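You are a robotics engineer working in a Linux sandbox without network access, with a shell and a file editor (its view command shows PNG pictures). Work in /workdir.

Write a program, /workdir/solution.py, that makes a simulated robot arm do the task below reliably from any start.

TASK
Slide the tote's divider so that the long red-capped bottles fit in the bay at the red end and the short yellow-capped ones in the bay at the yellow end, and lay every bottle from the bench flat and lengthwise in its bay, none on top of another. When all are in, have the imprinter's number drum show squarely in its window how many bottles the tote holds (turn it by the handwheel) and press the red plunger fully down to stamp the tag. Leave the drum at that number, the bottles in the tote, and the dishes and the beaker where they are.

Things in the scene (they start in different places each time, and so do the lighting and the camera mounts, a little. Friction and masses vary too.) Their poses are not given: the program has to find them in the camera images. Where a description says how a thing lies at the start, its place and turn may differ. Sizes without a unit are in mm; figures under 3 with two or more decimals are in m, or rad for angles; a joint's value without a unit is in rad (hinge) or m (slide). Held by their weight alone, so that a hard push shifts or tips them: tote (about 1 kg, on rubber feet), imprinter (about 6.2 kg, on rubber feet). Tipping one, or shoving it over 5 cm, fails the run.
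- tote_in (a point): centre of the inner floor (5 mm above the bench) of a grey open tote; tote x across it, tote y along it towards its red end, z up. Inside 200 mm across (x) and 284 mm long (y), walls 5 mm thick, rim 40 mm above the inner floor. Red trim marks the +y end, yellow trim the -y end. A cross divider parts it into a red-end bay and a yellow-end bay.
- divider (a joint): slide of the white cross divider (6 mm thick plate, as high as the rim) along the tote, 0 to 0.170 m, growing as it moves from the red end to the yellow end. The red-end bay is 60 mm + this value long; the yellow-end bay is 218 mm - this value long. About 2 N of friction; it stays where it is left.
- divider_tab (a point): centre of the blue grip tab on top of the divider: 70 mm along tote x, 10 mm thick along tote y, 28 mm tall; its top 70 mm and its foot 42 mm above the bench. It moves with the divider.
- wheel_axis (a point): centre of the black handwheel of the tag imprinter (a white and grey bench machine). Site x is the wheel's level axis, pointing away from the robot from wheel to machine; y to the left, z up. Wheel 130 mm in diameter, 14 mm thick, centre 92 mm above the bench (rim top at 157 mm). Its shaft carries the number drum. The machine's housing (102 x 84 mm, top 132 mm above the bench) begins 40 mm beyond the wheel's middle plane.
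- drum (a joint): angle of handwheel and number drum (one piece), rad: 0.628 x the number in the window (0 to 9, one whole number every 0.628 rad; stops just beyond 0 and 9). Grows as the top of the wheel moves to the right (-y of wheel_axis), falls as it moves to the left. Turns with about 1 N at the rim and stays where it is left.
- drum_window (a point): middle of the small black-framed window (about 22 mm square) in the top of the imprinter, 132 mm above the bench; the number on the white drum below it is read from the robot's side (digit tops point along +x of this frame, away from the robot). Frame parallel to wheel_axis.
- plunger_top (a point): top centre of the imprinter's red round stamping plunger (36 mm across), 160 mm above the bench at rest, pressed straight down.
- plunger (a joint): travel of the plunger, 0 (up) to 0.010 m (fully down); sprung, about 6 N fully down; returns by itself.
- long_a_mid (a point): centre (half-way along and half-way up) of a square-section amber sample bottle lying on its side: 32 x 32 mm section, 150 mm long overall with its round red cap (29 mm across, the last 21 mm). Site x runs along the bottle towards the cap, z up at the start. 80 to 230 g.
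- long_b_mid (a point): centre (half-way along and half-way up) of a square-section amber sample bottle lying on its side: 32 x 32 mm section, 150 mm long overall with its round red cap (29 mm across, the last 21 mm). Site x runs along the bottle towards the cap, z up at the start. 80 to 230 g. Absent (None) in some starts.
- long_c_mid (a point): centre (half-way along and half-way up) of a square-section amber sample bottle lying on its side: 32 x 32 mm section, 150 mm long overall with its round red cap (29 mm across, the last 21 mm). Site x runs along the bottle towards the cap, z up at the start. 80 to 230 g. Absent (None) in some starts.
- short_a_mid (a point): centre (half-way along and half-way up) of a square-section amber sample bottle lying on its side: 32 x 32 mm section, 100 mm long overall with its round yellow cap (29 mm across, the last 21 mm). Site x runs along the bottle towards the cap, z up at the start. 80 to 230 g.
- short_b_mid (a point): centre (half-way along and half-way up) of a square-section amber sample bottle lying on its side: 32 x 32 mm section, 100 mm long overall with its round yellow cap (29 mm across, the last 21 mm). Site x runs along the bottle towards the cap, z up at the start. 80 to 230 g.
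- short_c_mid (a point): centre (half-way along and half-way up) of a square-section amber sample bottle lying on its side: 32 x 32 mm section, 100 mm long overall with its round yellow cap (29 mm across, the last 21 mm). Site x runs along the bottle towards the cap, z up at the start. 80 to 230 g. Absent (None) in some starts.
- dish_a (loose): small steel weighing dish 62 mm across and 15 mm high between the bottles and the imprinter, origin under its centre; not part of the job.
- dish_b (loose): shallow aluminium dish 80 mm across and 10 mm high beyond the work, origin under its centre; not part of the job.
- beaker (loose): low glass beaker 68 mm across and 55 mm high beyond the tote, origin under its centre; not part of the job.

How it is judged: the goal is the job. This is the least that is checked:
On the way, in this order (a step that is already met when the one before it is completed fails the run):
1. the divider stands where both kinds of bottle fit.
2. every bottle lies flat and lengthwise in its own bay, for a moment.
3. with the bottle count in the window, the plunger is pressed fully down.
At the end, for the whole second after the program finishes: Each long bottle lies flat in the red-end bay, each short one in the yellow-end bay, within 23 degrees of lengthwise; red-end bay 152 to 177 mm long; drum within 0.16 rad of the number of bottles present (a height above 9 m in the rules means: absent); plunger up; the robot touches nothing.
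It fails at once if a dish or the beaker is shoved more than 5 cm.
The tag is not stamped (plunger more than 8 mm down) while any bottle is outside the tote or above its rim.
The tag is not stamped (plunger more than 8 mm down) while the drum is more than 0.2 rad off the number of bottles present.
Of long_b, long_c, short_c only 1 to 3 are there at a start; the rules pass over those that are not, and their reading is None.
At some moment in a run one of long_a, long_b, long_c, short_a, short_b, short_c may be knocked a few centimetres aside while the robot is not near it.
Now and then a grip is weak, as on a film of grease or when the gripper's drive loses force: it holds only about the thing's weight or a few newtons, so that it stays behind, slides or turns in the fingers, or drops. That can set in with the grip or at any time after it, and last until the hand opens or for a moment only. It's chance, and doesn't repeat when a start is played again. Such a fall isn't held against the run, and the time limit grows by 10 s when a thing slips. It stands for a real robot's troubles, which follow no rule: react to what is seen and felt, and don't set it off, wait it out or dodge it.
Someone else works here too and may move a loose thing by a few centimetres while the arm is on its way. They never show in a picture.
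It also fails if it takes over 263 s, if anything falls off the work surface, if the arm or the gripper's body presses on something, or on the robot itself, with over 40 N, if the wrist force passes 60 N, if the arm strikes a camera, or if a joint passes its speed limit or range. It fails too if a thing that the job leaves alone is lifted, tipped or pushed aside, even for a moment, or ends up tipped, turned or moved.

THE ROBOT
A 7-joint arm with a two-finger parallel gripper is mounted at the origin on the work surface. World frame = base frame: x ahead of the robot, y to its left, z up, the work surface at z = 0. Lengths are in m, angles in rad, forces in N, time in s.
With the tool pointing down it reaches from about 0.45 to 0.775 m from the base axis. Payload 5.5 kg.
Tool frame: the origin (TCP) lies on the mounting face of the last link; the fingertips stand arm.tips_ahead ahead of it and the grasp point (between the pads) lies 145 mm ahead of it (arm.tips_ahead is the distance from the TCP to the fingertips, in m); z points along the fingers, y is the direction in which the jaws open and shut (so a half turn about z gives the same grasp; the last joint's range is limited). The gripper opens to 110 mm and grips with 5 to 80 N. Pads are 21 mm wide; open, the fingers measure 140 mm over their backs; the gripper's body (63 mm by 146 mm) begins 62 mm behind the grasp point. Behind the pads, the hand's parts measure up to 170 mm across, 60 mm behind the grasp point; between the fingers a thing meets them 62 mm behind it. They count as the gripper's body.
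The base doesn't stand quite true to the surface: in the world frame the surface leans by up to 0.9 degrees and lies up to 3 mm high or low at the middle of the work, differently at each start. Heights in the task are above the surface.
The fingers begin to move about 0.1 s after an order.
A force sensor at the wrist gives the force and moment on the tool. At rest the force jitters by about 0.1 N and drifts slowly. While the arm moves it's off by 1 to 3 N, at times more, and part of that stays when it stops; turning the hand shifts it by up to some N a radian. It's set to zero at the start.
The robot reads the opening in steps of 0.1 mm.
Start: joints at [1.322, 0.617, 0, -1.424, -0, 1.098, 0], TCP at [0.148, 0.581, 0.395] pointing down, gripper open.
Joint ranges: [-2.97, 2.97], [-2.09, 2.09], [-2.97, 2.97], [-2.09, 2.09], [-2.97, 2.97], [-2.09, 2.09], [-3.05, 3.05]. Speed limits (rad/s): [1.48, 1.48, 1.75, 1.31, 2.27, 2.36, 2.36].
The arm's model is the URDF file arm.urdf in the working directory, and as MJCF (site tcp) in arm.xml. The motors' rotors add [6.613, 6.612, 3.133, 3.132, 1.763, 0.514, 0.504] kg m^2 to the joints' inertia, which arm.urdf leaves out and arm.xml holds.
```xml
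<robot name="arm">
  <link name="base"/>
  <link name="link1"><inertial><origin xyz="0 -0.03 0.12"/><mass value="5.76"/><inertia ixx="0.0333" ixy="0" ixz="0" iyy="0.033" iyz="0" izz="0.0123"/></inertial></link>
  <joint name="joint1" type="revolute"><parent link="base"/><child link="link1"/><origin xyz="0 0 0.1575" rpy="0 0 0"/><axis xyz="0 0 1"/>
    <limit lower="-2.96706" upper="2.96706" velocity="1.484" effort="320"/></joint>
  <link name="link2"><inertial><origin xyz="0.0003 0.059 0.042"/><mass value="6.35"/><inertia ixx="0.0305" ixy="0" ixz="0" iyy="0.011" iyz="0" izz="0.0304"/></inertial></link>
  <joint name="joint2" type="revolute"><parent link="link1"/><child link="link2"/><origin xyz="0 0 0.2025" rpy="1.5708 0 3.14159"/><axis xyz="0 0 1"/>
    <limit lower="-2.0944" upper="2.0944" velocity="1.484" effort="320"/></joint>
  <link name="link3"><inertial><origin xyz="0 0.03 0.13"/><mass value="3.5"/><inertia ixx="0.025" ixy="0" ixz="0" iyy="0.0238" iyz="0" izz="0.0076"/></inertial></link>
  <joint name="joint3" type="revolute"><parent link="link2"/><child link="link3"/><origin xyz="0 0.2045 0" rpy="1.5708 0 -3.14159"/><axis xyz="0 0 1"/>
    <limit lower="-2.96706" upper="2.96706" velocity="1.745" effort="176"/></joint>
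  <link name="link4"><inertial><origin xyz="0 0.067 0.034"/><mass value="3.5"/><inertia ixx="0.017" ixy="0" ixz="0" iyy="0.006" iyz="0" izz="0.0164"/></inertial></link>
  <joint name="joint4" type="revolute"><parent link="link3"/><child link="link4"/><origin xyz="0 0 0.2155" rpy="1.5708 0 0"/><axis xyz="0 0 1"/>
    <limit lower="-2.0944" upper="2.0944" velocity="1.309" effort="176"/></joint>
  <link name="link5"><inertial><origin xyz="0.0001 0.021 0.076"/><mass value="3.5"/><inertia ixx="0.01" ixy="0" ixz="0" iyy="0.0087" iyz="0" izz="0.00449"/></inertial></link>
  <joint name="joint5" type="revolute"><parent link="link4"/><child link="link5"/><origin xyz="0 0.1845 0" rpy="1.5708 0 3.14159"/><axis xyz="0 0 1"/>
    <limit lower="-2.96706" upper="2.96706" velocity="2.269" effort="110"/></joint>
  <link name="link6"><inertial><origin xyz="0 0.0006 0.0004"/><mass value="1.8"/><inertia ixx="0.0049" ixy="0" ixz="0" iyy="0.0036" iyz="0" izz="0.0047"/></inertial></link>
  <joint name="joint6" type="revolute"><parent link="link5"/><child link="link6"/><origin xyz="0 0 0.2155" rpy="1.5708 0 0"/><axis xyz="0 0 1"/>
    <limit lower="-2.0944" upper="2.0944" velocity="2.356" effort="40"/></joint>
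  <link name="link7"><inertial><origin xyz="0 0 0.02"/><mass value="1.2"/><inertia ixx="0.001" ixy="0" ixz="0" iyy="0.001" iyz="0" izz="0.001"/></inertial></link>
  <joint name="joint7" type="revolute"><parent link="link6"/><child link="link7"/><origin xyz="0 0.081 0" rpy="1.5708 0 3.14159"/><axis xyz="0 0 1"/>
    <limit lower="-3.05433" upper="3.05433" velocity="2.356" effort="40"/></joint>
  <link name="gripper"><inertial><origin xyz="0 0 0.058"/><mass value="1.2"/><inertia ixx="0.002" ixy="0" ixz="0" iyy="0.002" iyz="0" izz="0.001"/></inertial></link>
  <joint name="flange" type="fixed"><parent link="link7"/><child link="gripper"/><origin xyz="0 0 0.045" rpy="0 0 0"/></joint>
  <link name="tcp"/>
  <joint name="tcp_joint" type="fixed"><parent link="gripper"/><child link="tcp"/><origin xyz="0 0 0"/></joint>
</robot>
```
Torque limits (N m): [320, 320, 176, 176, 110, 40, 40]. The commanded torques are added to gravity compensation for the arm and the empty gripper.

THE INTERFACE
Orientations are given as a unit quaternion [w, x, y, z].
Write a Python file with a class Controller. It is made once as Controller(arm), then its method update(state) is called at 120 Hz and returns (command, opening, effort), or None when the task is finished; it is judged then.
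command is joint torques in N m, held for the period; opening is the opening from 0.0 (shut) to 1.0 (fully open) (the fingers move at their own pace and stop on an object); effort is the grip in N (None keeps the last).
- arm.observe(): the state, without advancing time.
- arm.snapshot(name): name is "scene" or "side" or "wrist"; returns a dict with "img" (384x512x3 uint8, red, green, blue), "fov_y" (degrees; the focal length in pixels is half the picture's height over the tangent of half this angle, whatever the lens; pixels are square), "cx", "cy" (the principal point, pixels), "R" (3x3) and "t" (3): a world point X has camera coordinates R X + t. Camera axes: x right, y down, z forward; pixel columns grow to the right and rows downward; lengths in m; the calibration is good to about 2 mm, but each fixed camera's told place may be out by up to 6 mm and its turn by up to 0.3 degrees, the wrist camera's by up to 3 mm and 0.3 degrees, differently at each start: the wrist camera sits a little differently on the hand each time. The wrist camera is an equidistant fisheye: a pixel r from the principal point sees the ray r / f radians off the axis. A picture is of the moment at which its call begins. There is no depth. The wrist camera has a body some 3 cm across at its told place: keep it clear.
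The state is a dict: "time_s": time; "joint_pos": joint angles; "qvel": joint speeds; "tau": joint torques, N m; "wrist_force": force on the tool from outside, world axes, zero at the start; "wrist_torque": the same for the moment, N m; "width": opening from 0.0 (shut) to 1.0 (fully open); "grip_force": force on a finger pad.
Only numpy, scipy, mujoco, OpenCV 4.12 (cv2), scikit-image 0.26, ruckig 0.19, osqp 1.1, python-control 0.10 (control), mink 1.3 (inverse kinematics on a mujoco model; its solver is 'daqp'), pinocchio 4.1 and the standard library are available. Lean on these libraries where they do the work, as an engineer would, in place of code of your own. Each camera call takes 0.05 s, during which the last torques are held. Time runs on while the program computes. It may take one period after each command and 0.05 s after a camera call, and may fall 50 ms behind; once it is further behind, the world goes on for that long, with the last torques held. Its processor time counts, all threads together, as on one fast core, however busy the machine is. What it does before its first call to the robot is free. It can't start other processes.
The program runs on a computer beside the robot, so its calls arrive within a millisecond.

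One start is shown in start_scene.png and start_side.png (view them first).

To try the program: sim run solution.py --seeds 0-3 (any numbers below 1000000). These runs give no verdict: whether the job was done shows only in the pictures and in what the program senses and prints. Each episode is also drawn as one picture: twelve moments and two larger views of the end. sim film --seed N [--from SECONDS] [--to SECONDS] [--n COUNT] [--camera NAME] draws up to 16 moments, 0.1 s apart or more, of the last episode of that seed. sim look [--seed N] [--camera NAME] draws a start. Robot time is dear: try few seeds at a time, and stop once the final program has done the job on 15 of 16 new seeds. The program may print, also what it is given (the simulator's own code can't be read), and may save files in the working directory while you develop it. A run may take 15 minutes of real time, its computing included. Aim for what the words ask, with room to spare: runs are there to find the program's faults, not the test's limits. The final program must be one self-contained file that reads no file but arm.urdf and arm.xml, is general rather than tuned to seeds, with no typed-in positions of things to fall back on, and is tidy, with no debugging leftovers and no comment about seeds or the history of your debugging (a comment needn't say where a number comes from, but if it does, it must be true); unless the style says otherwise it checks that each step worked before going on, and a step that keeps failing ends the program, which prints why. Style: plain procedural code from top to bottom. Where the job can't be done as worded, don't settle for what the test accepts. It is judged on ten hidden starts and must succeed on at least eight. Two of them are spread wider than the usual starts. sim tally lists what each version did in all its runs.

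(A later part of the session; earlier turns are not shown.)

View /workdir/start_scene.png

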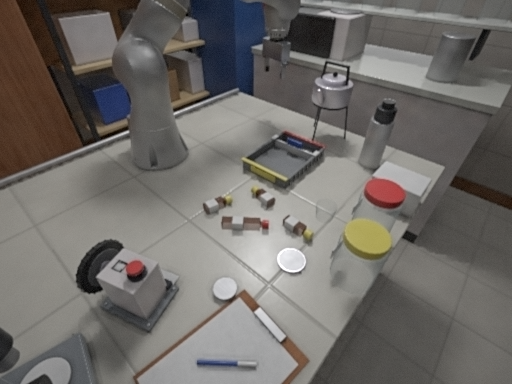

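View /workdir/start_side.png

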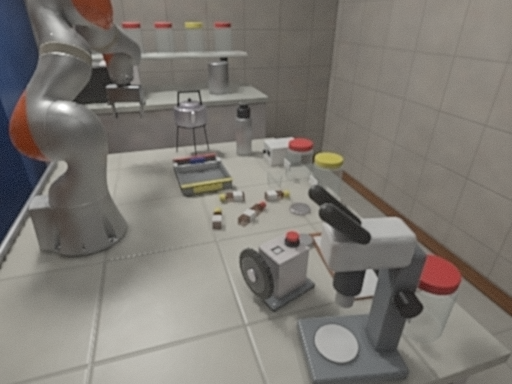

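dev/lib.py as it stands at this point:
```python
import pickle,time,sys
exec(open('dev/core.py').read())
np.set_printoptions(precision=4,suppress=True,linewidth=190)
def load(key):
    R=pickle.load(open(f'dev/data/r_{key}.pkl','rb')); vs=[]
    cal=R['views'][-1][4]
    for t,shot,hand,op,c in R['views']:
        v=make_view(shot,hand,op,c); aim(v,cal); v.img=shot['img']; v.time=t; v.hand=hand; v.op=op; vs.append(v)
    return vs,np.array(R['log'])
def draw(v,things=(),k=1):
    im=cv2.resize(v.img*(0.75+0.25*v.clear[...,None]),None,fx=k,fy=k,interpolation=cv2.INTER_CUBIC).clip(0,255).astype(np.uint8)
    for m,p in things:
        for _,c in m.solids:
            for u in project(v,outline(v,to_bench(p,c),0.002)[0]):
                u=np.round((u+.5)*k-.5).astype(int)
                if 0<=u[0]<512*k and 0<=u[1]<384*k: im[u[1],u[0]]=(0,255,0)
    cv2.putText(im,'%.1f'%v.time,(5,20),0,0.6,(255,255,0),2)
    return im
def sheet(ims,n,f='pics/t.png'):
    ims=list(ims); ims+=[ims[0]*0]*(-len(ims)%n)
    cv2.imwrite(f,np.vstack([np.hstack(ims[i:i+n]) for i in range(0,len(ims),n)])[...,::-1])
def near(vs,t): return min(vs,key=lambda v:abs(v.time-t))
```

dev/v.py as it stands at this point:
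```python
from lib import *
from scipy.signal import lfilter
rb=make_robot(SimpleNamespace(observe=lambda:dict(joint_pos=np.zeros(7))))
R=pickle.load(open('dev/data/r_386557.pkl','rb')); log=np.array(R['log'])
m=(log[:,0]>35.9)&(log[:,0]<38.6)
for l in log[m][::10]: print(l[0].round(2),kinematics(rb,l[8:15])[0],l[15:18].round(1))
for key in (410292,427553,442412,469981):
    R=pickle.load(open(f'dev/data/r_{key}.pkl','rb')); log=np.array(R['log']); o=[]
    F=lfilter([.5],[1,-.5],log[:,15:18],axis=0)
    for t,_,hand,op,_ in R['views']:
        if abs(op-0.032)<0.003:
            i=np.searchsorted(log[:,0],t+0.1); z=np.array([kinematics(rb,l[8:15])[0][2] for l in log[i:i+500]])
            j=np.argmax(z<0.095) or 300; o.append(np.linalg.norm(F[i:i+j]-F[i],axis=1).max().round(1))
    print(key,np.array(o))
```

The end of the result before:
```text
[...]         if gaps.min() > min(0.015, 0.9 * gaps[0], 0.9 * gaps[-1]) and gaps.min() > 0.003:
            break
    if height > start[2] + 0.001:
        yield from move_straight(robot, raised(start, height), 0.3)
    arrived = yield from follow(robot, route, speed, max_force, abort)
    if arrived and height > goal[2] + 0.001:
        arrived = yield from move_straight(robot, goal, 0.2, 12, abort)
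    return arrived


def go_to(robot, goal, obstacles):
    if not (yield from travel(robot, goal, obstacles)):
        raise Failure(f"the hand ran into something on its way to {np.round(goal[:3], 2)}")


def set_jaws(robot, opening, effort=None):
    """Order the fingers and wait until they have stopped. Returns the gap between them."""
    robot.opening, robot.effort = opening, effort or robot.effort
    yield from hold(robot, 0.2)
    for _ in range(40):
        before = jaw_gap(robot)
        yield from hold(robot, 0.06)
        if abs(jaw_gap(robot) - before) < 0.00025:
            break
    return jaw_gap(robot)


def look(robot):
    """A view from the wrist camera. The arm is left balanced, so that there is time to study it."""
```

```bash
cd /workdir; grep -B3 -A10 "did not get" dev/out.txt | grep -v "rejected\|close" | cut -c1-170; awk '/^seed 28: ran/,/^seed 29/' dev/out.txt | grep "survey\|drum\|pick\|place" | cut -c1-130; grep drawn dev/out.txt; cat > dev/v.py <<'E'
from lib import *
for key in (425976,403716):
    vs,log=load(key)
    m=(log[:,23]==0)&(log[:,21]<0.033)&(log[:,22]<40)&(log[:,0]>30)&(log[:,0]<70); i=np.flatnonzero(m)
    for g in np.split(i,np.flatnonzero(np.diff(i)>1)+1):
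        if len(g)>8: print('      weak',log[g[0],0].round(1),log[g[-1],0].round(1),np.median(log[g,22]).round(1),log[g[::12],21])
E
python dev/v.py
```

```text
    t=28.6 pick red [ 0.5935  0.1057  0.016   0.7673  0.     -0.    ] rel [-0.005  0.     0.002 -0.     0.     0.   ] 0.052 0.03 0.5 3
       in hand 36 0 0.0
    The fingers did not get or keep hold of a bottle.
    t=37.7 survey True 6 tote [0.4267 0.3372 0.003 ] -0.0249
          yellow [ 0.597  -0.1115  0.016   5.581   0.      0.    ] [ 0.1688 -0.4492 -0.7052] 1.0
          red [ 0.677  -0.0235  0.016   3.9839 -0.      0.    ] [ 0.2492 -0.3614 -2.3023] 0.98
          red [ 0.4589 -0.0808  0.016   1.0474 -0.      0.    ] [ 0.0309 -0.4181  1.0443] 1.0
          yellow [ 0.3854 -0.1854  0.016   0.863  -0.      0.    ] [-0.0429 -0.5225  0.86  ] 0.96
          yellow [ 0.5294 -0.2697  0.016   1.3577 -0.      0.    ] [ 0.1008 -0.6072  1.3547] 0.98
          red [0.6131 0.0508 0.016  0.6922 0.     0.    ] [ 0.1855 -0.2869  0.6892] 0.93
    t=40.0 pick red [ 0.6128  0.0509  0.016   0.6924  0.     -0.    ] rel [-0.005  0.     0.002 -0.     0.    -0.   ] 0.052 0.0401 0.6 3
       in hand 36 43 45.0
--
    t=51.1 pick red [ 0.7095 -0.0409  0.016   2.5958 -0.     -0.    ] rel [-0.005 -0.     0.002  0.     0.    -0.   ] 0.052 0.046 1.1 2
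       in hand 37 0 0.0
    The fingers did not get or keep hold of a bottle.
    t=61.6 survey True 6 tote [ 0.4539  0.3136 -0.1868] -0.0249
          in red [-0.0581  0.06    0.021   1.5714 -0.      0.    ] 0.99
          yellow [ 0.558  -0.0984  0.016   3.7732  0.      0.    ] [ 0.1788 -0.3855 -2.3232] 0.98
          red [ 0.7093 -0.0415  0.016   2.5966 -0.      0.    ] [ 0.3169 -0.3015  2.7834] 0.98
          yellow [ 0.6182  0.1147  0.016   3.7351 -0.     -0.    ] [ 0.1983 -0.1649 -2.3613] 0.99
          yellow [ 0.3429 -0.2679  0.016   2.0641 -0.      0.    ] [-0.0011 -0.592   2.2509] 0.79
          red [ 0.4686 -0.1702  0.016   2.1131 -0.      0.    ] [ 0.1043 -0.4727  2.3   ] 1.0
    t=64.9 pick red [ 0.7092 -0.0414  0.016   2.5992 -0.     -0.    ] rel [-0.005 -0.     0.002  0.     0.     0.   ] 0.052 0.046 1.1 2
       in hand 37 41 45.0
    t=27.2 survey True 6 tote [ 0.454   0.3135 -0.1868] -0.0247
    t=29.6 pick red [ 0.4975  0.0338  0.016   1.836  -0.      0.    ] rel [-0.005  -0.      0.002  -3.1416  0.     -0.    ] 0.052 
    t=36.5 place [-0.058   0.0551  0.0239 -1.5708  0.     -0.    ] dz 0.0009 [ 0.0074  0.2452 -0.9444]
    t=41.6 survey False 5 tote [ 0.4538  0.3136 -0.187 ] -0.025
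    t=47.8 survey True 6 tote [ 0.454   0.3136 -0.1867] -0.0248
    t=51.1 pick red [ 0.7095 -0.0409  0.016   2.5958 -0.     -0.    ] rel [-0.005 -0.     0.002  0.     0.    -0.   ] 0.052 0.046 
    t=61.6 survey True 6 tote [ 0.4539  0.3136 -0.1868] -0.0249
    t=64.9 pick red [ 0.7092 -0.0414  0.016   2.5992 -0.     -0.    ] rel [-0.005 -0.     0.002  0.     0.     0.   ] 0.052 0.046 
    t=74.0 place [ 0.058   0.0651  0.0239 -1.5708  0.     -0.    ] dz 0.0009 [-0.2268  0.4219 -1.2759]
    t=79.0 survey False 5 tote [ 0.454   0.3136 -0.1867] -0.0248
    t=85.4 survey True 6 tote [ 0.4539  0.3136 -0.1869] -0.0249
    t=87.5 pick red [ 0.4683 -0.1699  0.016   2.111  -0.      0.    ] rel [-0.005  -0.      0.002  -3.1416  0.      0.    ] 0.052 
    t=94.6 place [-0.      0.055   0.029  -1.5708  0.     -0.    ] dz 0.006 [ 0.1332 -0.1009 -0.1231]
    t=99.6 survey False 6 tote [ 0.4541  0.3135 -0.1866] -0.0247
    t=101.3 pick yellow [0.6179 0.1146 0.016  3.7355 0.     0.    ] rel [-0.005  -0.      0.002   3.1416  0.      0.    ] 0.052 0.
    t=108.9 place [-0.058  -0.0899  0.0233 -1.5708  0.     -0.    ] dz 0.0003 [-0.0953  0.3735 -0.6091]
    t=114.1 survey False 6 tote [ 0.4539  0.3136 -0.1867] -0.0247
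    t=115.7 pick yellow [ 0.5577 -0.0983  0.016   3.7689  0.      0.    ] rel [-0.005   0.      0.002   3.1416  0.      0.    ] 0.
    t=123.5 place [ 0.058  -0.0898  0.0239 -1.5708  0.     -0.    ] dz 0.0009 [ 0.0755  0.1262 -0.7909]
    t=128.9 survey False 6 tote [ 0.4539  0.3136 -0.1868] -0.0247
    t=130.3 pick yellow [ 0.3427 -0.2677  0.016   2.0603  0.      0.    ] rel [-0.005  -0.      0.002  -3.1416 -0.     -0.    ] 0.
    t=137.6 place [-0.     -0.0899  0.0244 -1.5708  0.     -0.    ] dz 0.0014 [-0.2509  0.2857 -0.0937]
    t=144.4 survey True 6 tote [ 0.454   0.3136 -0.1864] -0.0248
       drum 7.6 0.85 0.84
       drum 8.98 0.89 0.78
       drum 6.07 0.88 0.78
    t=168.6 survey False 6 tote [ 0.4539  0.3136 -0.1868] -0.0248
       drum 6.07 0.88 0.78
    t=179.3 survey False 6 tote [ 0.4541  0.3135 -0.1865] -0.0248
seed 23 drawn, picture: /workdir/pics/film_49_23.png
seed 24 drawn, picture: /workdir/pics/film_49_24.png
seed 25 drawn, picture: /workdir/pics/film_49_25.png
seed 26 drawn, picture: /workdir/pics/film_49_26.png
seed 27 drawn, picture: /workdir/pics/film_49_27.png
seed 28 drawn, picture: /workdir/pics/film_49_28.png
seed 29 drawn, picture: /workdir/pics/film_49_29.png
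seed 30 drawn, picture: /workdir/pics/film_49_30.png
      weak 31.0 32.1 0.0 [0.0317 0.0319 0.0319 0.0303 0.0038 0.0005 0.0004 0.0004 0.0004 0.0004 0.0004]
      weak 45.7 47.7 25.0 [0.0318 0.0318 0.0318 0.0318 0.0318 0.0318 0.0318 0.0318 0.0318 0.0318 0.0318 0.0318 0.0318 0.0318 0.0318 0.0318 0.0318 0.0318 0.0318 0.0318]
      weak 67.7 69.7 25.0 [0.0318 0.0318 0.0318 0.0318 0.0318 0.0318 0.0318 0.0318 0.0318 0.0318 0.0318 0.0318 0.0318 0.0318 0.0318 0.0318 0.0318 0.0318 0.0318 0.0318]
      weak 34.5 36.5 25.0 [0.0318 0.0318 0.0318 0.0318 0.0318 0.0318 0.0318 0.0318 0.0318 0.0318 0.0318 0.0318 0.0318 0.0318 0.0318 0.0318 0.0318 0.0318 0.0318 0.0318 0.0318]
      weak 53.5 54.6 0.0 [0.0317 0.0319 0.0318 0.0318 0.007  0.0008 0.0004 0.0004 0.0004 0.0004 0.0004]
```

View /workdir/pics/film_49_28.png

```bash
cd /workdir; sed -n '330,$p' solution.py
```

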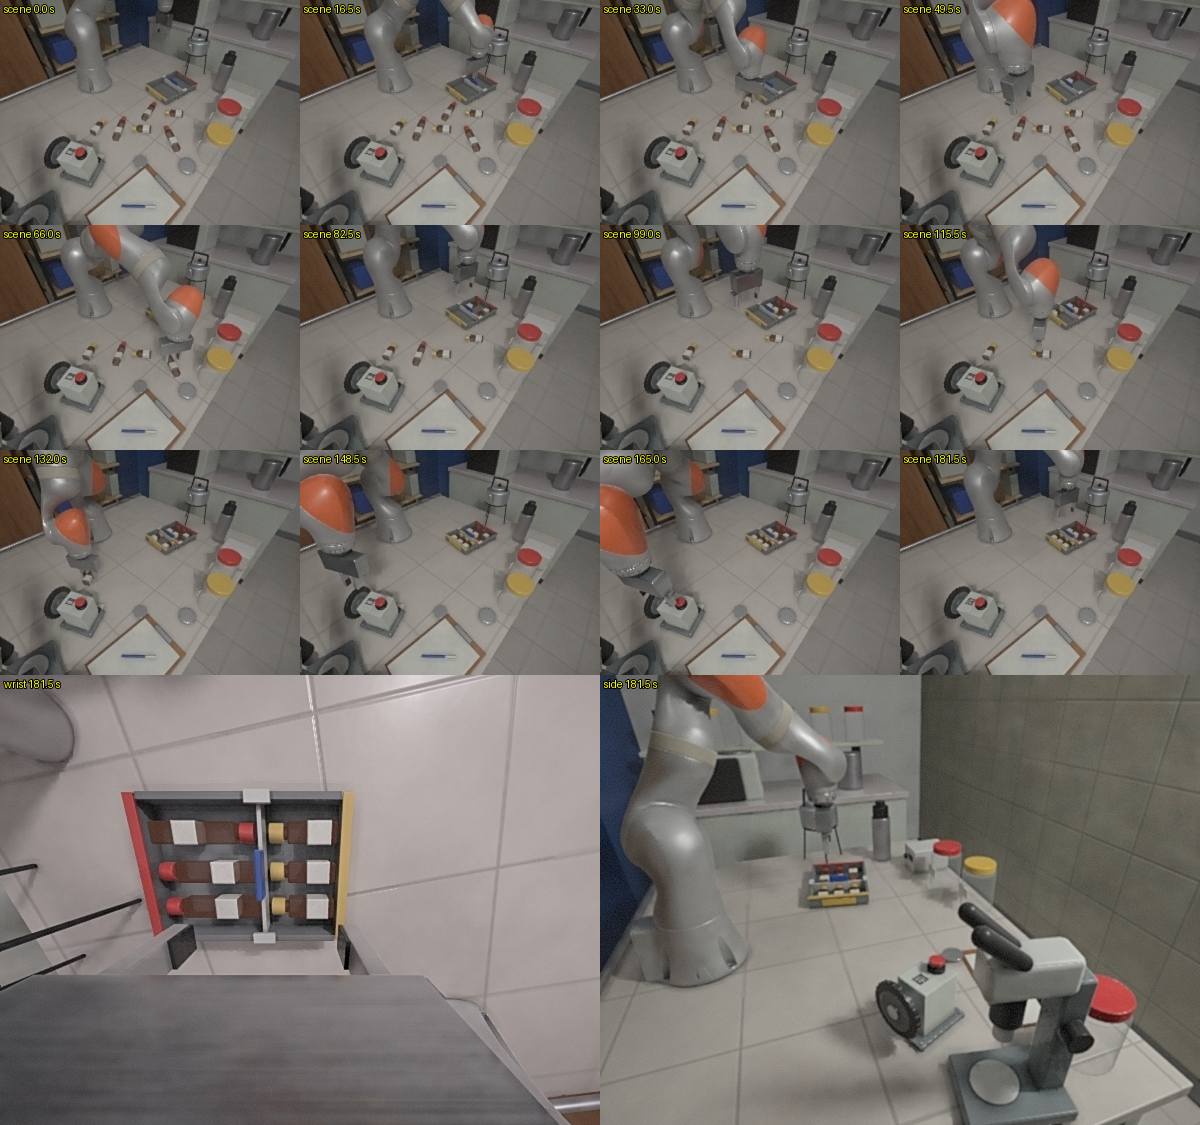

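```text
    """A view from the wrist camera. The arm is left balanced, so that there is time to study it."""
    yield from hold(robot, 0.15)
    if robot.opening > BOTTLE_WIDTH:
        robot.bias[:] = 0
    yield robot.bias.copy()
    return make_view(robot.arm.snapshot("wrist"), hand_pose(robot, True), jaw_gap(robot), robot.calibration)


# ---------------------------------------------------------------- models
# A model has `solids`, (colour, corners) of convex parts whose outlines are fitted, and `probes`,
# (colour, points, weight) that say where a colour is (weight > 0) or is not (weight < 0) seen.

def bottle_model(colour):
    """The sizes are those of the outlines in the pictures, which rounded edges make a little smaller."""
    end, side = BOTTLE_LENGTH[colour] / 2, (-0.0152, 0.0152)
    shoulder, label = end - 0.029, (-0.042, -0.0075)
    cap = np.vstack([ring(0.0137, 12)[:, [2, 0, 1]] + (x, 0, 0) for x in (end - 0.021, end - 0.0015)])
    front = np.linspace(label[1] + 0.006, shoulder - 0.004, 4)
    rear = np.linspace(-end + 0.003, label[0] - 0.004, 2)
    across = (-0.011, 0, 0.011)
    return SimpleNamespace(
        anchor=(colour, np.array([end - 0.0105, 0, 0])),
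        solids=[(colour, cap), ("amber", grid((-end, shoulder), side, side)),
                ("label", grid(label, (-0.016, 0.016), [0.016]))],
        label=label,
        probes=[(colour, grid((end - 0.015, end - 0.006), (-0.008, 0, 0.008), [0]), 0.35),
                ("amber", grid(front, across, [0.014]), 0.45),
                ("amber", grid(rear, across, [0.014]), 0.2),
                ("amber", grid((-0.037, -0.026, -0.014), across, [0.016]), -0.4),
                (colour, grid([end - 0.01], (-0.024, 0.024), [0]), -0.15),
                ("amber", grid(front, (-0.027, 0.027), [0]), -0.15)])


def tote_model():
    along = np.linspace(-0.102, 0.102, 15)
    solids, probes = [], []
    for colour, end in (("red", 1), ("yellow", -1)):
        solids.append((colour, grid((-0.108, 0.108), (end * 0.1395, end * 0.1533), (0.045, 0.048))))
        probes.append((colour, grid(along, [end * 0.1465], [0.048]), 0.5))
        probes.append((colour, grid((-0.118, 0.118), [end * 0.1465], [0.048]), -0.1))
    return SimpleNamespace(anchor=("yellow", np.array([0, -0.1465, 0.048])), solids=solids, probes=probes)


def tab_model():
    return SimpleNamespace(
        solids=[("blue", grid((-0.035, 0.035), (-0.005, 0.005), (0.045, 0.070)))],
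        probes=[("blue", grid(np.linspace(-0.031, 0.031, 7), [0], (0.05, 0.06, 0.068)), 1),
                ("blue", grid((-0.043, 0.043), [0], [0.068]), -0.2)])


def imprinter_model():
    button = np.vstack([ring(0.0185, 24) + PLUNGER - (0, 0, drop) for drop in (0, 0.005)])
    wheel = ring(0.058, 12)[:, [2, 0, 1]] + (0, 0, AXLE_HEIGHT)
    tyre = np.vstack([ring(0.0645, 40)[:, [2, 0, 1]] + (x, 0, AXLE_HEIGHT) for x in (-0.007, 0.007)])
    housing = np.vstack([grid(np.linspace(0.048, 0.134, 5), (-0.033, 0.033), [HOUSING_TOP]),
                         grid([0.047], (-0.015, 0, 0.015), [HOUSING_TOP])])
    frame = WINDOW + np.vstack([grid((-0.012, 0.012), (-0.008, 0, 0.008), [0]),
                                grid((-0.008, 0, 0.008), (-0.0115, 0.0115), [0])])
    return SimpleNamespace(
        anchor=("red", PLUNGER),
        solids=[("red", button), ("dark", tyre),
                ("dark", WINDOW + grid((-0.0137, 0.0137), (-0.0131, 0.0131), [0.0005]))],
        probes=[("red", ring(0.014, 8) + PLUNGER, 0.5), ("red", ring(0.026, 8) + PLUNGER, -0.3),
                ("dark", wheel[wheel[:, 2] > 0.09], 0.35), ("dark", frame, 0.15), ("dark", housing, -0.4)])


BOTTLES = {colour: bottle_model(colour) for colour in BOTTLE_LENGTH}
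TOTE, TAB, IMPRINTER = tote_model(), tab_model(), imprinter_model()

# How far each coordinate of a pose may stray in a fit.
ON_BENCH = np.array([0.05, 0.05, 1e-5, 0.5, 1e-5, 1e-5])
ANY_WAY = np.array([0.05, 0.05, 0.02, 0.5, 0.3, 0.1])

# The calibration: turn and shift of the wrist camera, then lean (about x, y) and height of the bench.
# Pictures can't tell the camera's height from the bench's, so its shift along the view is left to touch.
CALIBRATION_SPREAD = np.array([0.002, 0.002, 0.002, 0.001, 0.001, 0.00001, 0.005, 0.005, 0.005])


# ---------------------------------------------------------------- pictures

def bench_in_base(calibration):
    return turn([*calibration[6:8], 0]), np.array([0, 0, calibration[8]])


def aim(view, calibration):
    """Set the view's transform from the bench frame to the camera."""
    lean, lift = bench_in_base(calibration)
    twist = turn(calibration[:3])
    view.R = twist @ view.told_R @ lean
    view.t = twist @ (view.told_R @ lift + view.told_t) + calibration[3:6]


def project(view, points):
    """Pixels of bench points in the equidistant fisheye."""
    p = points @ view.R.T + view.t
    off_axis = np.hypot(p[..., 0], p[..., 1]) + 1e-9
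    return p[..., :2] * (view.focal * np.arctan2(off_axis, p[..., 2]) / off_axis)[..., None] + view.centre


def back_project(view, pixels, height):
    """Bench points at the given height that are seen in these pixels."""
    offset = (pixels - view.centre) / view.focal
    angle = np.linalg.norm(offset, axis=1)
    rays = np.c_[offset * np.sinc(angle / np.pi)[:, None], np.cos(angle)] @ view.R
    eye = -view.t @ view.R
    return eye + rays * ((height - eye[2]) / np.minimum(rays[:, 2], -0.05))[:, None]


def outline(view, corners, spacing):
    """Points along the outline of a convex solid, and the direction of the outline at each."""
    p = corners @ view.R.T + view.t
    hull = cv2.convexHull((p[:, :2] / np.maximum(p[:, 2:], 1e-3)).astype(np.float32), returnPoints=False)[:, 0]
    points, directions = [], []
    for a, b in zip(corners[hull], corners[np.roll(hull, -1)]):
        length = np.linalg.norm(b - a)
        count = max(1, round(length / spacing))
        points.append(a + np.outer((np.arange(count) + 0.5) / count, b - a))
        directions.append(np.tile((b - a) / length, (count, 1)))
    return np.vstack(points), np.vstack(directions)


def make_view(shot, hand, opening, calibration):
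    """Turn a wrist picture into colour maps and a mask of what the hand does not hide."""
    height, width = shot["img"].shape[:2]
    view = SimpleNamespace(told_R=np.array(shot["R"]), told_t=np.array(shot["t"]),
                           centre=np.array([shot["cx"], shot["cy"]]),
                           focal=height / 2 / np.tan(np.radians(shot["fov_y"]) / 2))
    aim(view, calibration)

    # Most of any picture is grey, which gives the white balance.
    samples = shot["img"][::6, ::6].reshape(-1, 3) + 1.0
    gain = np.median(samples.mean(axis=1, keepdims=True) / samples, axis=0) * 128 / np.median(samples)
    red, green, blue = cv2.split(cv2.GaussianBlur(shot["img"] * gain.astype(np.float32), (0, 0), 0.6))
    grey = (red + green + blue) / 3
    view.contrast = {"red": red - green, "yellow": green - blue, "blue": blue - red,
                     "amber": red - blue - 0.3 * grey, "label": blue - red + 0.3 * grey, "dark": -0.6 * grey}
    view.colour = {"red": ramp(red - green - 1.5 * (green - blue), 26, 42), "blue": ramp(blue - red, 20, 40),
                   "yellow": ramp(green - blue - 0.6 * (red - green), 10, 20), "dark": ramp(grey, 110, 70)}
    view.colour["amber"] = (ramp((red - green) / (grey + 15), 0.04, 0.08)
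                            * (1 - view.colour["red"]) * (1 - view.colour["yellow"]))

    view.clear = np.zeros((height, width), np.uint8)
    view.clear[5:-5, 5:-5] = 1
    parts = [grid((-0.033, 0.033), (-0.076, 0.076), (0.075, 0.11))]
    parts += [grid((-0.012, 0.012), side * (opening / 2 + np.array([-0.001, FINGER_THICKNESS + 0.001])),
                   (-FINGER_TIP, 0.076)) for side in (-1, 1)]
    mask_out(view, hand, parts, 2)
    return view


def mask_out(view, pose, solids, margin):
    """Leave out the pixels of these convex solids, and a margin round them."""
    for corners in solids:
        rim = np.round(project(view, outline(view, to_bench(pose, corners), 0.01)[0])).astype(np.int32)
        cv2.fillPoly(view.clear, [rim], 0)
        cv2.polylines(view.clear, [rim], True, 0, 2 * margin)


def mask_tote(views, tote, tab):
    """Leave out the tote's rim and divider, whose colours and edges would be taken for a bottle's."""
    solids = [grid((-0.1, 0.1), (tab - 0.003, tab + 0.003), [TOTE_RIM]),
              grid((-0.035, 0.035), (tab - 0.005, tab + 0.005), (TOTE_RIM, TAB_TOP))]
    for side in (-1, 1):
        solids.append(grid((side * 0.1, side * 0.108), (-0.15, 0.15), [TOTE_RIM]))
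        solids.append(grid((-0.108, 0.108), (side * 0.1395, side * 0.1533), (TOTE_RIM, 0.048)))
    for view in views:
        mask_out(view, tote, solids, 1)


def lookup(image, pixels):
    """Nearest-pixel values; points outside the picture take the value at its border."""
    columns = np.clip(pixels[..., 0] + 0.5, 0, image.shape[1] - 1).astype(int)
    rows = np.clip(pixels[..., 1] + 0.5, 0, image.shape[0] - 1).astype(int)
    return image[rows, columns]


# ---------------------------------------------------------------- finding things

def match(views, model, poses):
    """How well the model's colours agree with the views at each pose: 1 at best, 0 where unseen."""
    axes = attitude(poses).transpose(0, 2, 1)
    score = np.zeros(len(poses))
    for colour, points, weight in model.probes:
        placed = points @ axes + poses[:, None, :3]
        agree = seen = 0
        for view in views:
            pixels = project(view, placed)
            clear = lookup(view.clear, pixels)
            agree = agree + clear * lookup(view.colour[colour], pixels)
            seen = seen + clear
        score += weight * (agree / np.maximum(seen, 1)).sum(axis=1) / np.maximum((seen > 0).sum(axis=1), 0.7 * len(points))
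    return score


def guesses(views, model, height):
    """Level poses at this height that put the model's anchor on a patch of its colour."""
    colour, anchor = model.anchor
    cell, yaws = 0.008, np.arange(0, 2 * np.pi, 0.1)
    spots = []
    for view in views:
        rows, columns = np.nonzero((view.colour[colour] > 0.8) & (view.clear > 0))
        spots.append(back_project(view, np.c_[columns, rows], height + anchor[2]))
    spots = np.vstack(spots)
    spots = spots[(np.hypot(spots[:, 0], spots[:, 1]) < 0.9) & (spots[:, 0] > 0.1)]
    spots = np.unique(np.round(spots[:, :2] / cell), axis=0) * cell
    poses = np.zeros((len(spots), len(yaws), 6))
    poses[..., 3] = yaws
    poses[..., :2] = spots[:, None]
    poses = poses.reshape(-1, 6)
    if len(poses):
        poses[:, :3] += (0, 0, height + anchor[2]) - attitude(poses) @ anchor
    return poses


def find_edges(view, model, pose, reach):
    """Search up to `reach` pixels across the model's outlines for the colour edges that belong to them.

    Returns the outline points (model frame), their outward normals and the pixels where the edges are.
    """
    steps = np.arange(-reach - 1, reach + 1.1, 0.5)
    found = []
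    for colour, corners in model.solids:
        corners = to_bench(pose, corners)
        points, directions = outline(view, corners, 0.005)
        pixels = project(view, points)
        normals = (project(view, points + 1e-4 * directions) - pixels)[:, ::-1] * (1, -1)
        normals /= np.linalg.norm(normals, axis=1, keepdims=True) + 1e-12
        line = pixels[:, None] + steps[:, None] * normals[:, None]
        profile = map_coordinates(view.contrast[colour], [line[..., 1], line[..., 0]], order=1, mode="nearest")
        fall = profile[:, :-4] - profile[:, 4:]
        offsets = steps[2:-2]
        best = np.argmax(fall * (1 - 0.4 * (offsets / reach) ** 2), axis=1)
        strength = fall[np.arange(len(best)), best]
        peak = np.maximum(fall - 0.5 * strength[:, None], 0) * (np.abs(offsets - offsets[best, None]) <= 1.5)
        offset = peak @ offsets / (peak.sum(axis=1) + 1e-9)
        edge = pixels + offset[:, None] * normals
        good = (strength > 12) & (lookup(view.clear, pixels) > 0) & (lookup(view.clear, edge) > 0)
        points = to_local(pose, points)
        if colour in ("amber", "label"):
            good &= (points[:, 0] < model.label[0] + 1e-4) | (points[:, 0] > model.label[1] - 1e-4)
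        found.append(np.c_[points, normals, edge][good])
    return np.split(np.vstack(found), [3, 5], axis=1)


def edge_errors(view, pose, edges):
    points, normals, pixels = edges
    return np.sum((project(view, to_bench(pose, points)) - pixels) * normals, axis=1)


def tempered(errors, scale):
    """Errors whose squares are the Cauchy loss, so that stray edges count for little."""
    return scale * np.sign(errors) * np.sqrt(np.log1p((errors / scale) ** 2))


def fit(views, model, pose, spread, reaches=(7, 4, 2.5)):
    """Refine a pose on the edges in the views. Returns it and the number of edge points that agree."""
    start, change = pose, np.zeros(6)
    for reach in reaches:
        edges = [(view, find_edges(view, model, pose, reach)) for view in views]
        edges = [(view, found) for view, found in edges if len(found[0])]

        def errors(x):
            parts = [tempered(edge_errors(view, start + x * spread, found), reach / 3) for view, found in edges]
            return np.concatenate(parts + [x])

        result = least_squares(errors, change, x_scale="jac", max_nfev=5)
        change = result.x
        pose = start + change * spread
    return pose, int(np.sum(np.abs(result.fun[:-6]) < 0.7))


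def locate(views, model, name, poses):
    """The best of the possible poses of a thing that stands on the bench, refined."""
    scores = match(views, model, poses) if len(poses) else [0]
    if max(scores) < 0.5:
        raise Failure(f"the {name} is not in the pictures")
    return fit(views, model, poses[np.argmax(scores)], ON_BENCH)[0]


def calibrate(views, things):
    """Fit the camera's mount, the bench plane and the level (model, pose) things together."""
    poses = np.array([pose for _, pose in things])
    calibration = np.zeros(9)
    for reach in (5, 3, 2):
        edges = []
        for view in views:
            found = [find_edges(view, model, pose, reach) for (model, _), pose in zip(things, poses)]
            owners = np.repeat(np.arange(len(things)), [len(points) for points, _, _ in found])
            edges.append((view, owners, *map(np.vstack, zip(*found))))

        def errors(x):
            poses[:, [0, 1, 3]] = x[9:].reshape(-1, 3)
            axes, parts = attitude(poses), [x[:9] / CALIBRATION_SPREAD]
            for view, owners, points, normals, pixels in edges:
                aim(view, x[:9])
                placed = np.einsum("nij,nj->ni", axes[owners], points) + poses[owners, :3]
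                parts.append(tempered(np.sum((project(view, placed) - pixels) * normals, axis=1), reach / 3))
            return np.concatenate(parts)

        start = np.r_[calibration, poses[:, [0, 1, 3]].ravel()]
        x = least_squares(errors, start, x_scale="jac", max_nfev=5).x
< truncated lines 302-736 >
... scene.round_things = find_round_things(scene.views, DISHES + [BEAKER], (0.5, 0), 0.4, obstacles_in(scene))
        # A bottle that is not lying flat may well be hiding the missing one, and is dealt with first.
        if take_census(scene, scene.bottles) or thorough and not all(b.flat for b in scene.bottles):
            return
        thorough = True
    raise Failure(f"{len(scene.bottles)} bottles are in sight where there should be {sum(scene.census.values())}")


# ---------------------------------------------------------------- the divider

def divider_is_set(scene):
    return abs(scene.tab - TAB_GOAL) < 0.004


def slide_divider(robot, scene):
    """Pinch the tab lightly and slide it to its goal, giving way so that the tote is not lifted."""
    grip, goal = (compose(scene.tote, pose_of(0, y, 0.063, outward_yaw(scene.tote))) for y in (scene.tab, TAB_GOAL))
    robot.opening = 0.04
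    yield from go_to(robot, raised(grip, 0.1), obstacles_in(scene))
    yield from set_jaws(robot, 0.04)
    if (yield from move_straight(robot, grip, 0.05, 8)):
        free_force = robot.force.copy()
        if 0.005 < (yield from set_jaws(robot, 0, 6)) < 0.015:
            yield from move_straight(robot, goal, 0.05, 7, free_force=free_force)
        yield from set_jaws(robot, 0.04)
    yield from move_straight(robot, raised(hand_pose(robot), CARRY_HEIGHT), 0.15)


def set_divider(robot, scene):
    for _ in range(4):
        yield from slide_divider(robot, scene)
        update_tote(scene, (yield from look_from(robot, [over_tote(scene, along=0.06)], obstacles_in(scene))))
        if divider_is_set(scene):
            return
    raise Failure("the divider does not stay where both kinds of bottle fit")


# ---------------------------------------------------------------- the bottles

def look_closely(robot, scene, target, yaw):
    """Refine the target's pose from just above it. Returns False if it, or a neighbour, has been moved."""
    obstacles = obstacles_in(scene)
    hover = lifted_clear(pose_of(*target.pose[:2], target.pose[2] + 0.11, yaw), obstacles)
    view, = yield from look_from(robot, [hover], obstacles)
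    mask_tote([view], scene.tote, scene.tab)
    scene.round_things += find_round_things([view], DISHES, target.pose, 0.16, obstacles)
    if target.flat and not in_tote(scene.tote, target.pose):
        target.pose, _ = fit([view], BOTTLES[target.colour], target.pose, ON_BENCH, (10, 5, 2.5))
    else:
        again = examine_bottle([view] + scene.views, target.colour, target.pose, scene.tote)
        target.pose, target.flat = again.pose, again.flat
    for bottle in scene.bottles:
        near = np.linalg.norm(bottle.pose[:3] - target.pose[:3]) < 0.15 and not in_tote(scene.tote, bottle.pose)
        if bottle is target or near and lookup(view.clear, project(view, axis_points(bottle))).all():
            if match([view], BOTTLES[bottle.colour], bottle.pose[None])[0] < 0.65 * bottle.score:
                return False
    return True


def is_holding(robot):
    return jaw_gap(robot) > BOTTLE_WIDTH - 0.006


def edges_in_hand(robot, colour, held):
    """How many edge points of the gripped bottle are seen where its pose in the hand puts them."""
    view = yield from look(robot)
    expected = compose(hand_pose(robot), held)
    errors = edge_errors(view, expected, find_edges(view, BOTTLES[colour], expected, 8))
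    return np.sum(np.abs(errors) < 2.5)


def pick(robot, scene, bottle, grasp):
    """Grip the bottle and lift it.

    Returns its pose in the hand as gripped and whether it has turned since, or None if it stayed behind.
    """
    robot.opening = grasp.opening
    yield from go_to(robot, compose(grasp.pose, pose_of(z=0.05)), obstacles_in(scene))
    yield from set_jaws(robot, grasp.opening)
    yield from move_straight(robot, grasp.pose, 0.05, 6)
    hand = hand_pose(robot)
    lifted = raised(hand + pose_of(z=0.05), CARRY_HEIGHT)
    if hand[2] > grasp.pose[2] + 0.006 or abs((yield from set_jaws(robot, 0, 45)) - BOTTLE_WIDTH) > 0.004:
        yield from set_jaws(robot, grasp.opening)
        yield from move_straight(robot, lifted, 0.1)
        return None
    # The pads centre the bottle and square it up.
    held = compose(invert(hand), bottle.pose) * (1, 0, 1, 1, 1, 0)
    held[3] = np.pi * round(held[3] / np.pi)
    before = yield from edges_in_hand(robot, bottle.colour, held)
    yield from move_straight(robot, lifted, 0.15, 30)
    after = yield from edges_in_hand(robot, bottle.colour, held)
    return (held, after < max(5, 0.55 * before)) if is_holding(robot) else None


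def place(robot, scene, bottle, held, askew):
    """Carry the gripped bottle to its bay and set it down. Returns False if it fell on the way."""
    def dropped():
        return not is_holding(robot)

    spot = plan_place(scene, bottle, held).pose
    obstacles, load = obstacles_in(scene, bottle), to_bench(held, bottle_points(bottle.colour))
    # A bottle that hangs askew needs more height, whether that was seen or is felt as a bump.
    if askew or not (yield from travel(robot, raised(spot, CARRY_HEIGHT), obstacles, 0.4, 9, dropped, load)):
        if not dropped():
            print("A bottle may have turned in the fingers, so it is carried higher.")
            yield from move_straight(robot, raised(hand_pose(robot), 0.19), 0.15)
            if not (yield from travel(robot, raised(spot, 0.19), obstacles, 0.3, 15, dropped, load)) and not dropped():
                raise Failure("the hand ran into something on its way to the tote")
    if not dropped():
        robot.effort = 25
        free_torque = np.array(robot.state["wrist_torque"])
        yield from move_straight(robot, spot + pose_of(z=0.007), 0.06, 6, dropped)
        if hand_pose(robot)[2] < spot[2] + 0.0075:
            yield from move_straight(robot, spot - pose_of(z=0.004), 0.02, 4, dropped)
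        elif not dropped():
            lever = BOTTLE_LENGTH[bottle.colour] / 2 + abs(held[0])
            yield from lay_over(robot, spot, lever, robot.state["wrist_torque"] - free_torque)
    delivered = is_holding(robot)
    yield from set_jaws(robot, RELEASE_OPENING)
    yield from move_straight(robot, raised(hand_pose(robot), CARRY_HEIGHT), 0.15)
    return delivered


def lay_over(robot, spot, lever, contact_torque):
    """Finish setting down a bottle that touched early with one end: swing it level about that end."""
    height = hand_pose(robot)[2] - spot[2]
    tilt = np.arcsin(min(1, height / (lever - BOTTLE_WIDTH / 2)))
    along, across, _ = attitude(spot).T
    low_end = -np.copysign(1, contact_torque @ across) * along
    poses = [spot + pose_of(*(lever - 0.012) * (1 - np.cos(angle)) * low_end)
             + pose_of(z=height * np.sin(angle) / np.sin(tilt)) for angle in np.linspace(tilt, 0, 8)]
    yield from move_straight(robot, hand_pose(robot) + pose_of(z=0.006), 0.05)
    yield from move_straight(robot, poses[0] + pose_of(z=0.006), 0.05, 5)
    yield from move_straight(robot, poses[0], 0.03, 5)
    yield from set_jaws(robot, 0, 5)
    yield from follow(robot, poses, 0.05, 12, lambda: not is_holding(robot))


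def drag_clear(robot, scene, bottle):
    """Press the shut fingers on a bottle that they can't get round, and slide it towards more room."""
    obstacles = obstacles_in(scene, bottle) + scene.round_things
    end = BOTTLE_LENGTH[bottle.colour] / 2
    moved = bottle.pose + np.c_[ring(0.026), np.zeros((16, 3))]
    body = gaps_to(place_points(moved, grid(np.linspace(-end, end, 7), (-0.016, 0.016), [-0.008])), obstacles)
    fingers = gaps_to(place_points(moved, grid((-0.02, 0, 0.02), (-0.04, -0.03, 0.03, 0.04), [0])), obstacles)
    shift = moved[np.argmin(10 * crowding(body, 0.002) + crowding(fingers, 0.009))] - bottle.pose
    presses = compose(bottle.pose * (1, 1, 1, 1, 1, 0),
                      grid([-0.012], [0], [BOTTLE_WIDTH / 2 + FINGER_TIP], np.arange(4) * np.pi / 2, [0], [0]))
    room = gaps_to(place_points(presses, hand_points(0)), obstacles)
    press = presses[np.argmin(crowding(room, 0.005) + np.abs(wrist_turn(presses)) + 100 * ~within_reach(presses))]
    robot.opening = 0
    yield from go_to(robot, press + pose_of(z=0.05), obstacles)
    yield from set_jaws(robot, 0, 20)
    yield from move_straight(robot, press + pose_of(z=0.006), 0.05, 6)
    pressing = robot.force + (0, 0, 10)
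    yield from move_straight(robot, press - pose_of(z=0.01), 0.015, 8)
    ok = yield from move_straight(robot, hand_pose(robot) + shift, 0.04, 20, free_force=pressing)
    yield from move_straight(robot, raised(hand_pose(robot), CARRY_HEIGHT), 0.2)


def move_bottle(robot, scene, bottle, grasp):
    """One try at getting a bottle into its bay. Returns whether all went as planned."""
    was_stowed = is_stowed(scene, bottle)
    if not (yield from look_closely(robot, scene, bottle, grasp.pose[3])):
        print("A bottle is no longer where it was seen.")
        return False
    if is_stowed(scene, bottle) and not was_stowed:
        return False
    grasp = plan_grasp(scene, bottle)
    if grasp.gap < 0:
        print("There is no room for the fingers beside a bottle, so it is slid aside.")
        yield from drag_clear(robot, scene, bottle)
        return False
    grip = yield from pick(robot, scene, bottle, grasp)
    if grip is None or not (yield from place(robot, scene, bottle, *grip)):
        print("The fingers did not get or keep hold of a bottle.")
        return False
    scene.bottles = [b for b in scene.bottles if b is not bottle]
    return True


def stow_bottles(robot, scene, thorough):
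    """Move bottles until a survey shows them all in their bays, with the divider still in place."""
    just_slid = False
    for _ in range(16):
        yield from survey(robot, scene, thorough)
        choice = next_bottle(scene)
        # A bottle may be what blocks the divider, so tries at the two take turns.
        just_slid = not divider_is_set(scene) and not (just_slid and choice)
        if just_slid:
            print("The divider has been knocked out of place.")
            yield from slide_divider(robot, scene)
        elif choice:
            went_well = yield from move_bottle(robot, scene, *choice)
            # The whole bench is searched after a mishap, and when no bottle is known to be left on it.
            thorough = not went_well or all(is_stowed(scene, b) for b in scene.bottles)
        else:
            return
    raise Failure("the bottles and the divider are still not all in place after many tries")


# ---------------------------------------------------------------- the imprinter

def look_at_drum(robot, scene):
    views = yield from look_from(robot, [over_window(scene)], obstacles_in(scene))
    poses = compose(scene.imprinter, grid(*[np.arange(-0.008, 0.009, 0.004)] * 2, [0], [0], [0], [0]))
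    scene.imprinter = locate(views, IMPRINTER, "imprinter", poses)
    return read_drum(views[0], scene.imprinter)


def turn_wheel(robot, scene, angle):
    """Turn the handwheel in strokes: pinch the rim, swing about the axle, let go and swing back."""
    top = pose_of(z=0.06, yaw=axle_yaw(scene.imprinter))

    def swing(start, end):
        return compose(compose(scene.imprinter, grid([0], [0], [AXLE_HEIGHT], [0], [0], np.linspace(start, end, 7))), top)

    strokes = int(np.ceil(abs(angle) / 0.64))
    stroke = angle / strokes
    # The hand leans towards the open middle of the bench as far as its reach allows.
    for middle in (-0.16, -0.08, 0, 0.08, 0.16):
        middle *= abs(stroke) / 0.64
        forward = swing(middle - stroke / 2, middle + stroke / 2)
        if within_reach(forward).all():
            break
    robot.opening = 0.034
    yield from go_to(robot, compose(forward[0], pose_of(z=0.04)), obstacles_in(scene))
    yield from set_jaws(robot, 0.034)
    going = yield from move_straight(robot, forward[0], 0.05, 8)
    for count in range(strokes):
        if going and count:
            going = yield from follow(robot, forward[::-1], 0.2, 10)
        if going:
            free_force = robot.force.copy()
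            gap = yield from set_jaws(robot, 0, 10)
            f0 = robot.force.copy()
            going = gap > 0.007 and (yield from follow(robot, forward, 0.05, 15, free_force=free_force))
            yield from set_jaws(robot, 0.034)
    yield from move_straight(robot, compose(hand_pose(robot), pose_of(z=0.045)), 0.2)


def set_drum(robot, scene, number):
    for _ in range(7):
        angle, margin = yield from look_at_drum(robot, scene)
        error, off_centre = number * DRUM_STEP - angle, wrap(angle, DRUM_STEP)
        if margin < 0.04 and abs(off_centre) > 0.08:
            # Parts of digits can look alike, so a doubtful one is first brought fully into the window.
            yield from turn_wheel(robot, scene, -off_centre)
        elif abs(error) > 0.045:
            yield from turn_wheel(robot, scene, error)
        elif margin > 0.02:
            return
    raise Failure(f"the drum does not clearly show {number}")


def stamp(robot, scene):
    """Press the plunger with the shut fingers until it is felt to bottom out."""
    touching = compose(scene.imprinter, pose_of(*PLUNGER + (0, 0, FINGER_TIP), axle_yaw(scene.imprinter)))
    for _ in range(3):
        robot.opening = 0
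        yield from go_to(robot, touching + pose_of(z=0.02), obstacles_in(scene))
        yield from set_jaws(robot, 0, 20)
        yield from move_straight(robot, touching + pose_of(z=0.004), 0.04, 8)
        yield from hold(robot, 0.1)
        stopped = not (yield from move_straight(robot, touching - pose_of(z=0.018), 0.015, 14))
        depth = touching[2] - hand_pose(robot, True)[2]
        yield from hold(robot, 0.4)
        yield from move_straight(robot, touching + pose_of(z=0.025), 0.08)
        if stopped and depth > 0.007:
            return
    raise Failure("the plunger does not go fully down")


# ---------------------------------------------------------------- the job

def job(robot):
    try:
        scene = yield from explore(robot)
        yield from set_divider(robot, scene)
        yield from stow_bottles(robot, scene, thorough=True)
        yield from set_drum(robot, scene, len(scene.bottles))
        # Setting the drum takes a while, so the tote and the count are checked once more.
        yield from stow_bottles(robot, scene, thorough=False)
        yield from set_drum(robot, scene, len(scene.bottles))
        yield from stamp(robot, scene)
        yield from stow_bottles(robot, scene, thorough=False)
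        print(f"Done: {len(scene.bottles)} bottles stowed and the tag stamped.")
    except Failure as reason:
        print(f"Stopped: {reason}.")
    yield from hold(robot, 0.3)


class Controller:
    def __init__(self, arm):
        self.robot = make_robot(arm)
        self.steps = job(self.robot)

    def update(self, state):
        self.robot.state = state
        torque = next(self.steps, None)
        return None if torque is None else (torque, self.robot.opening / MAX_OPENING, self.robot.effort)
```

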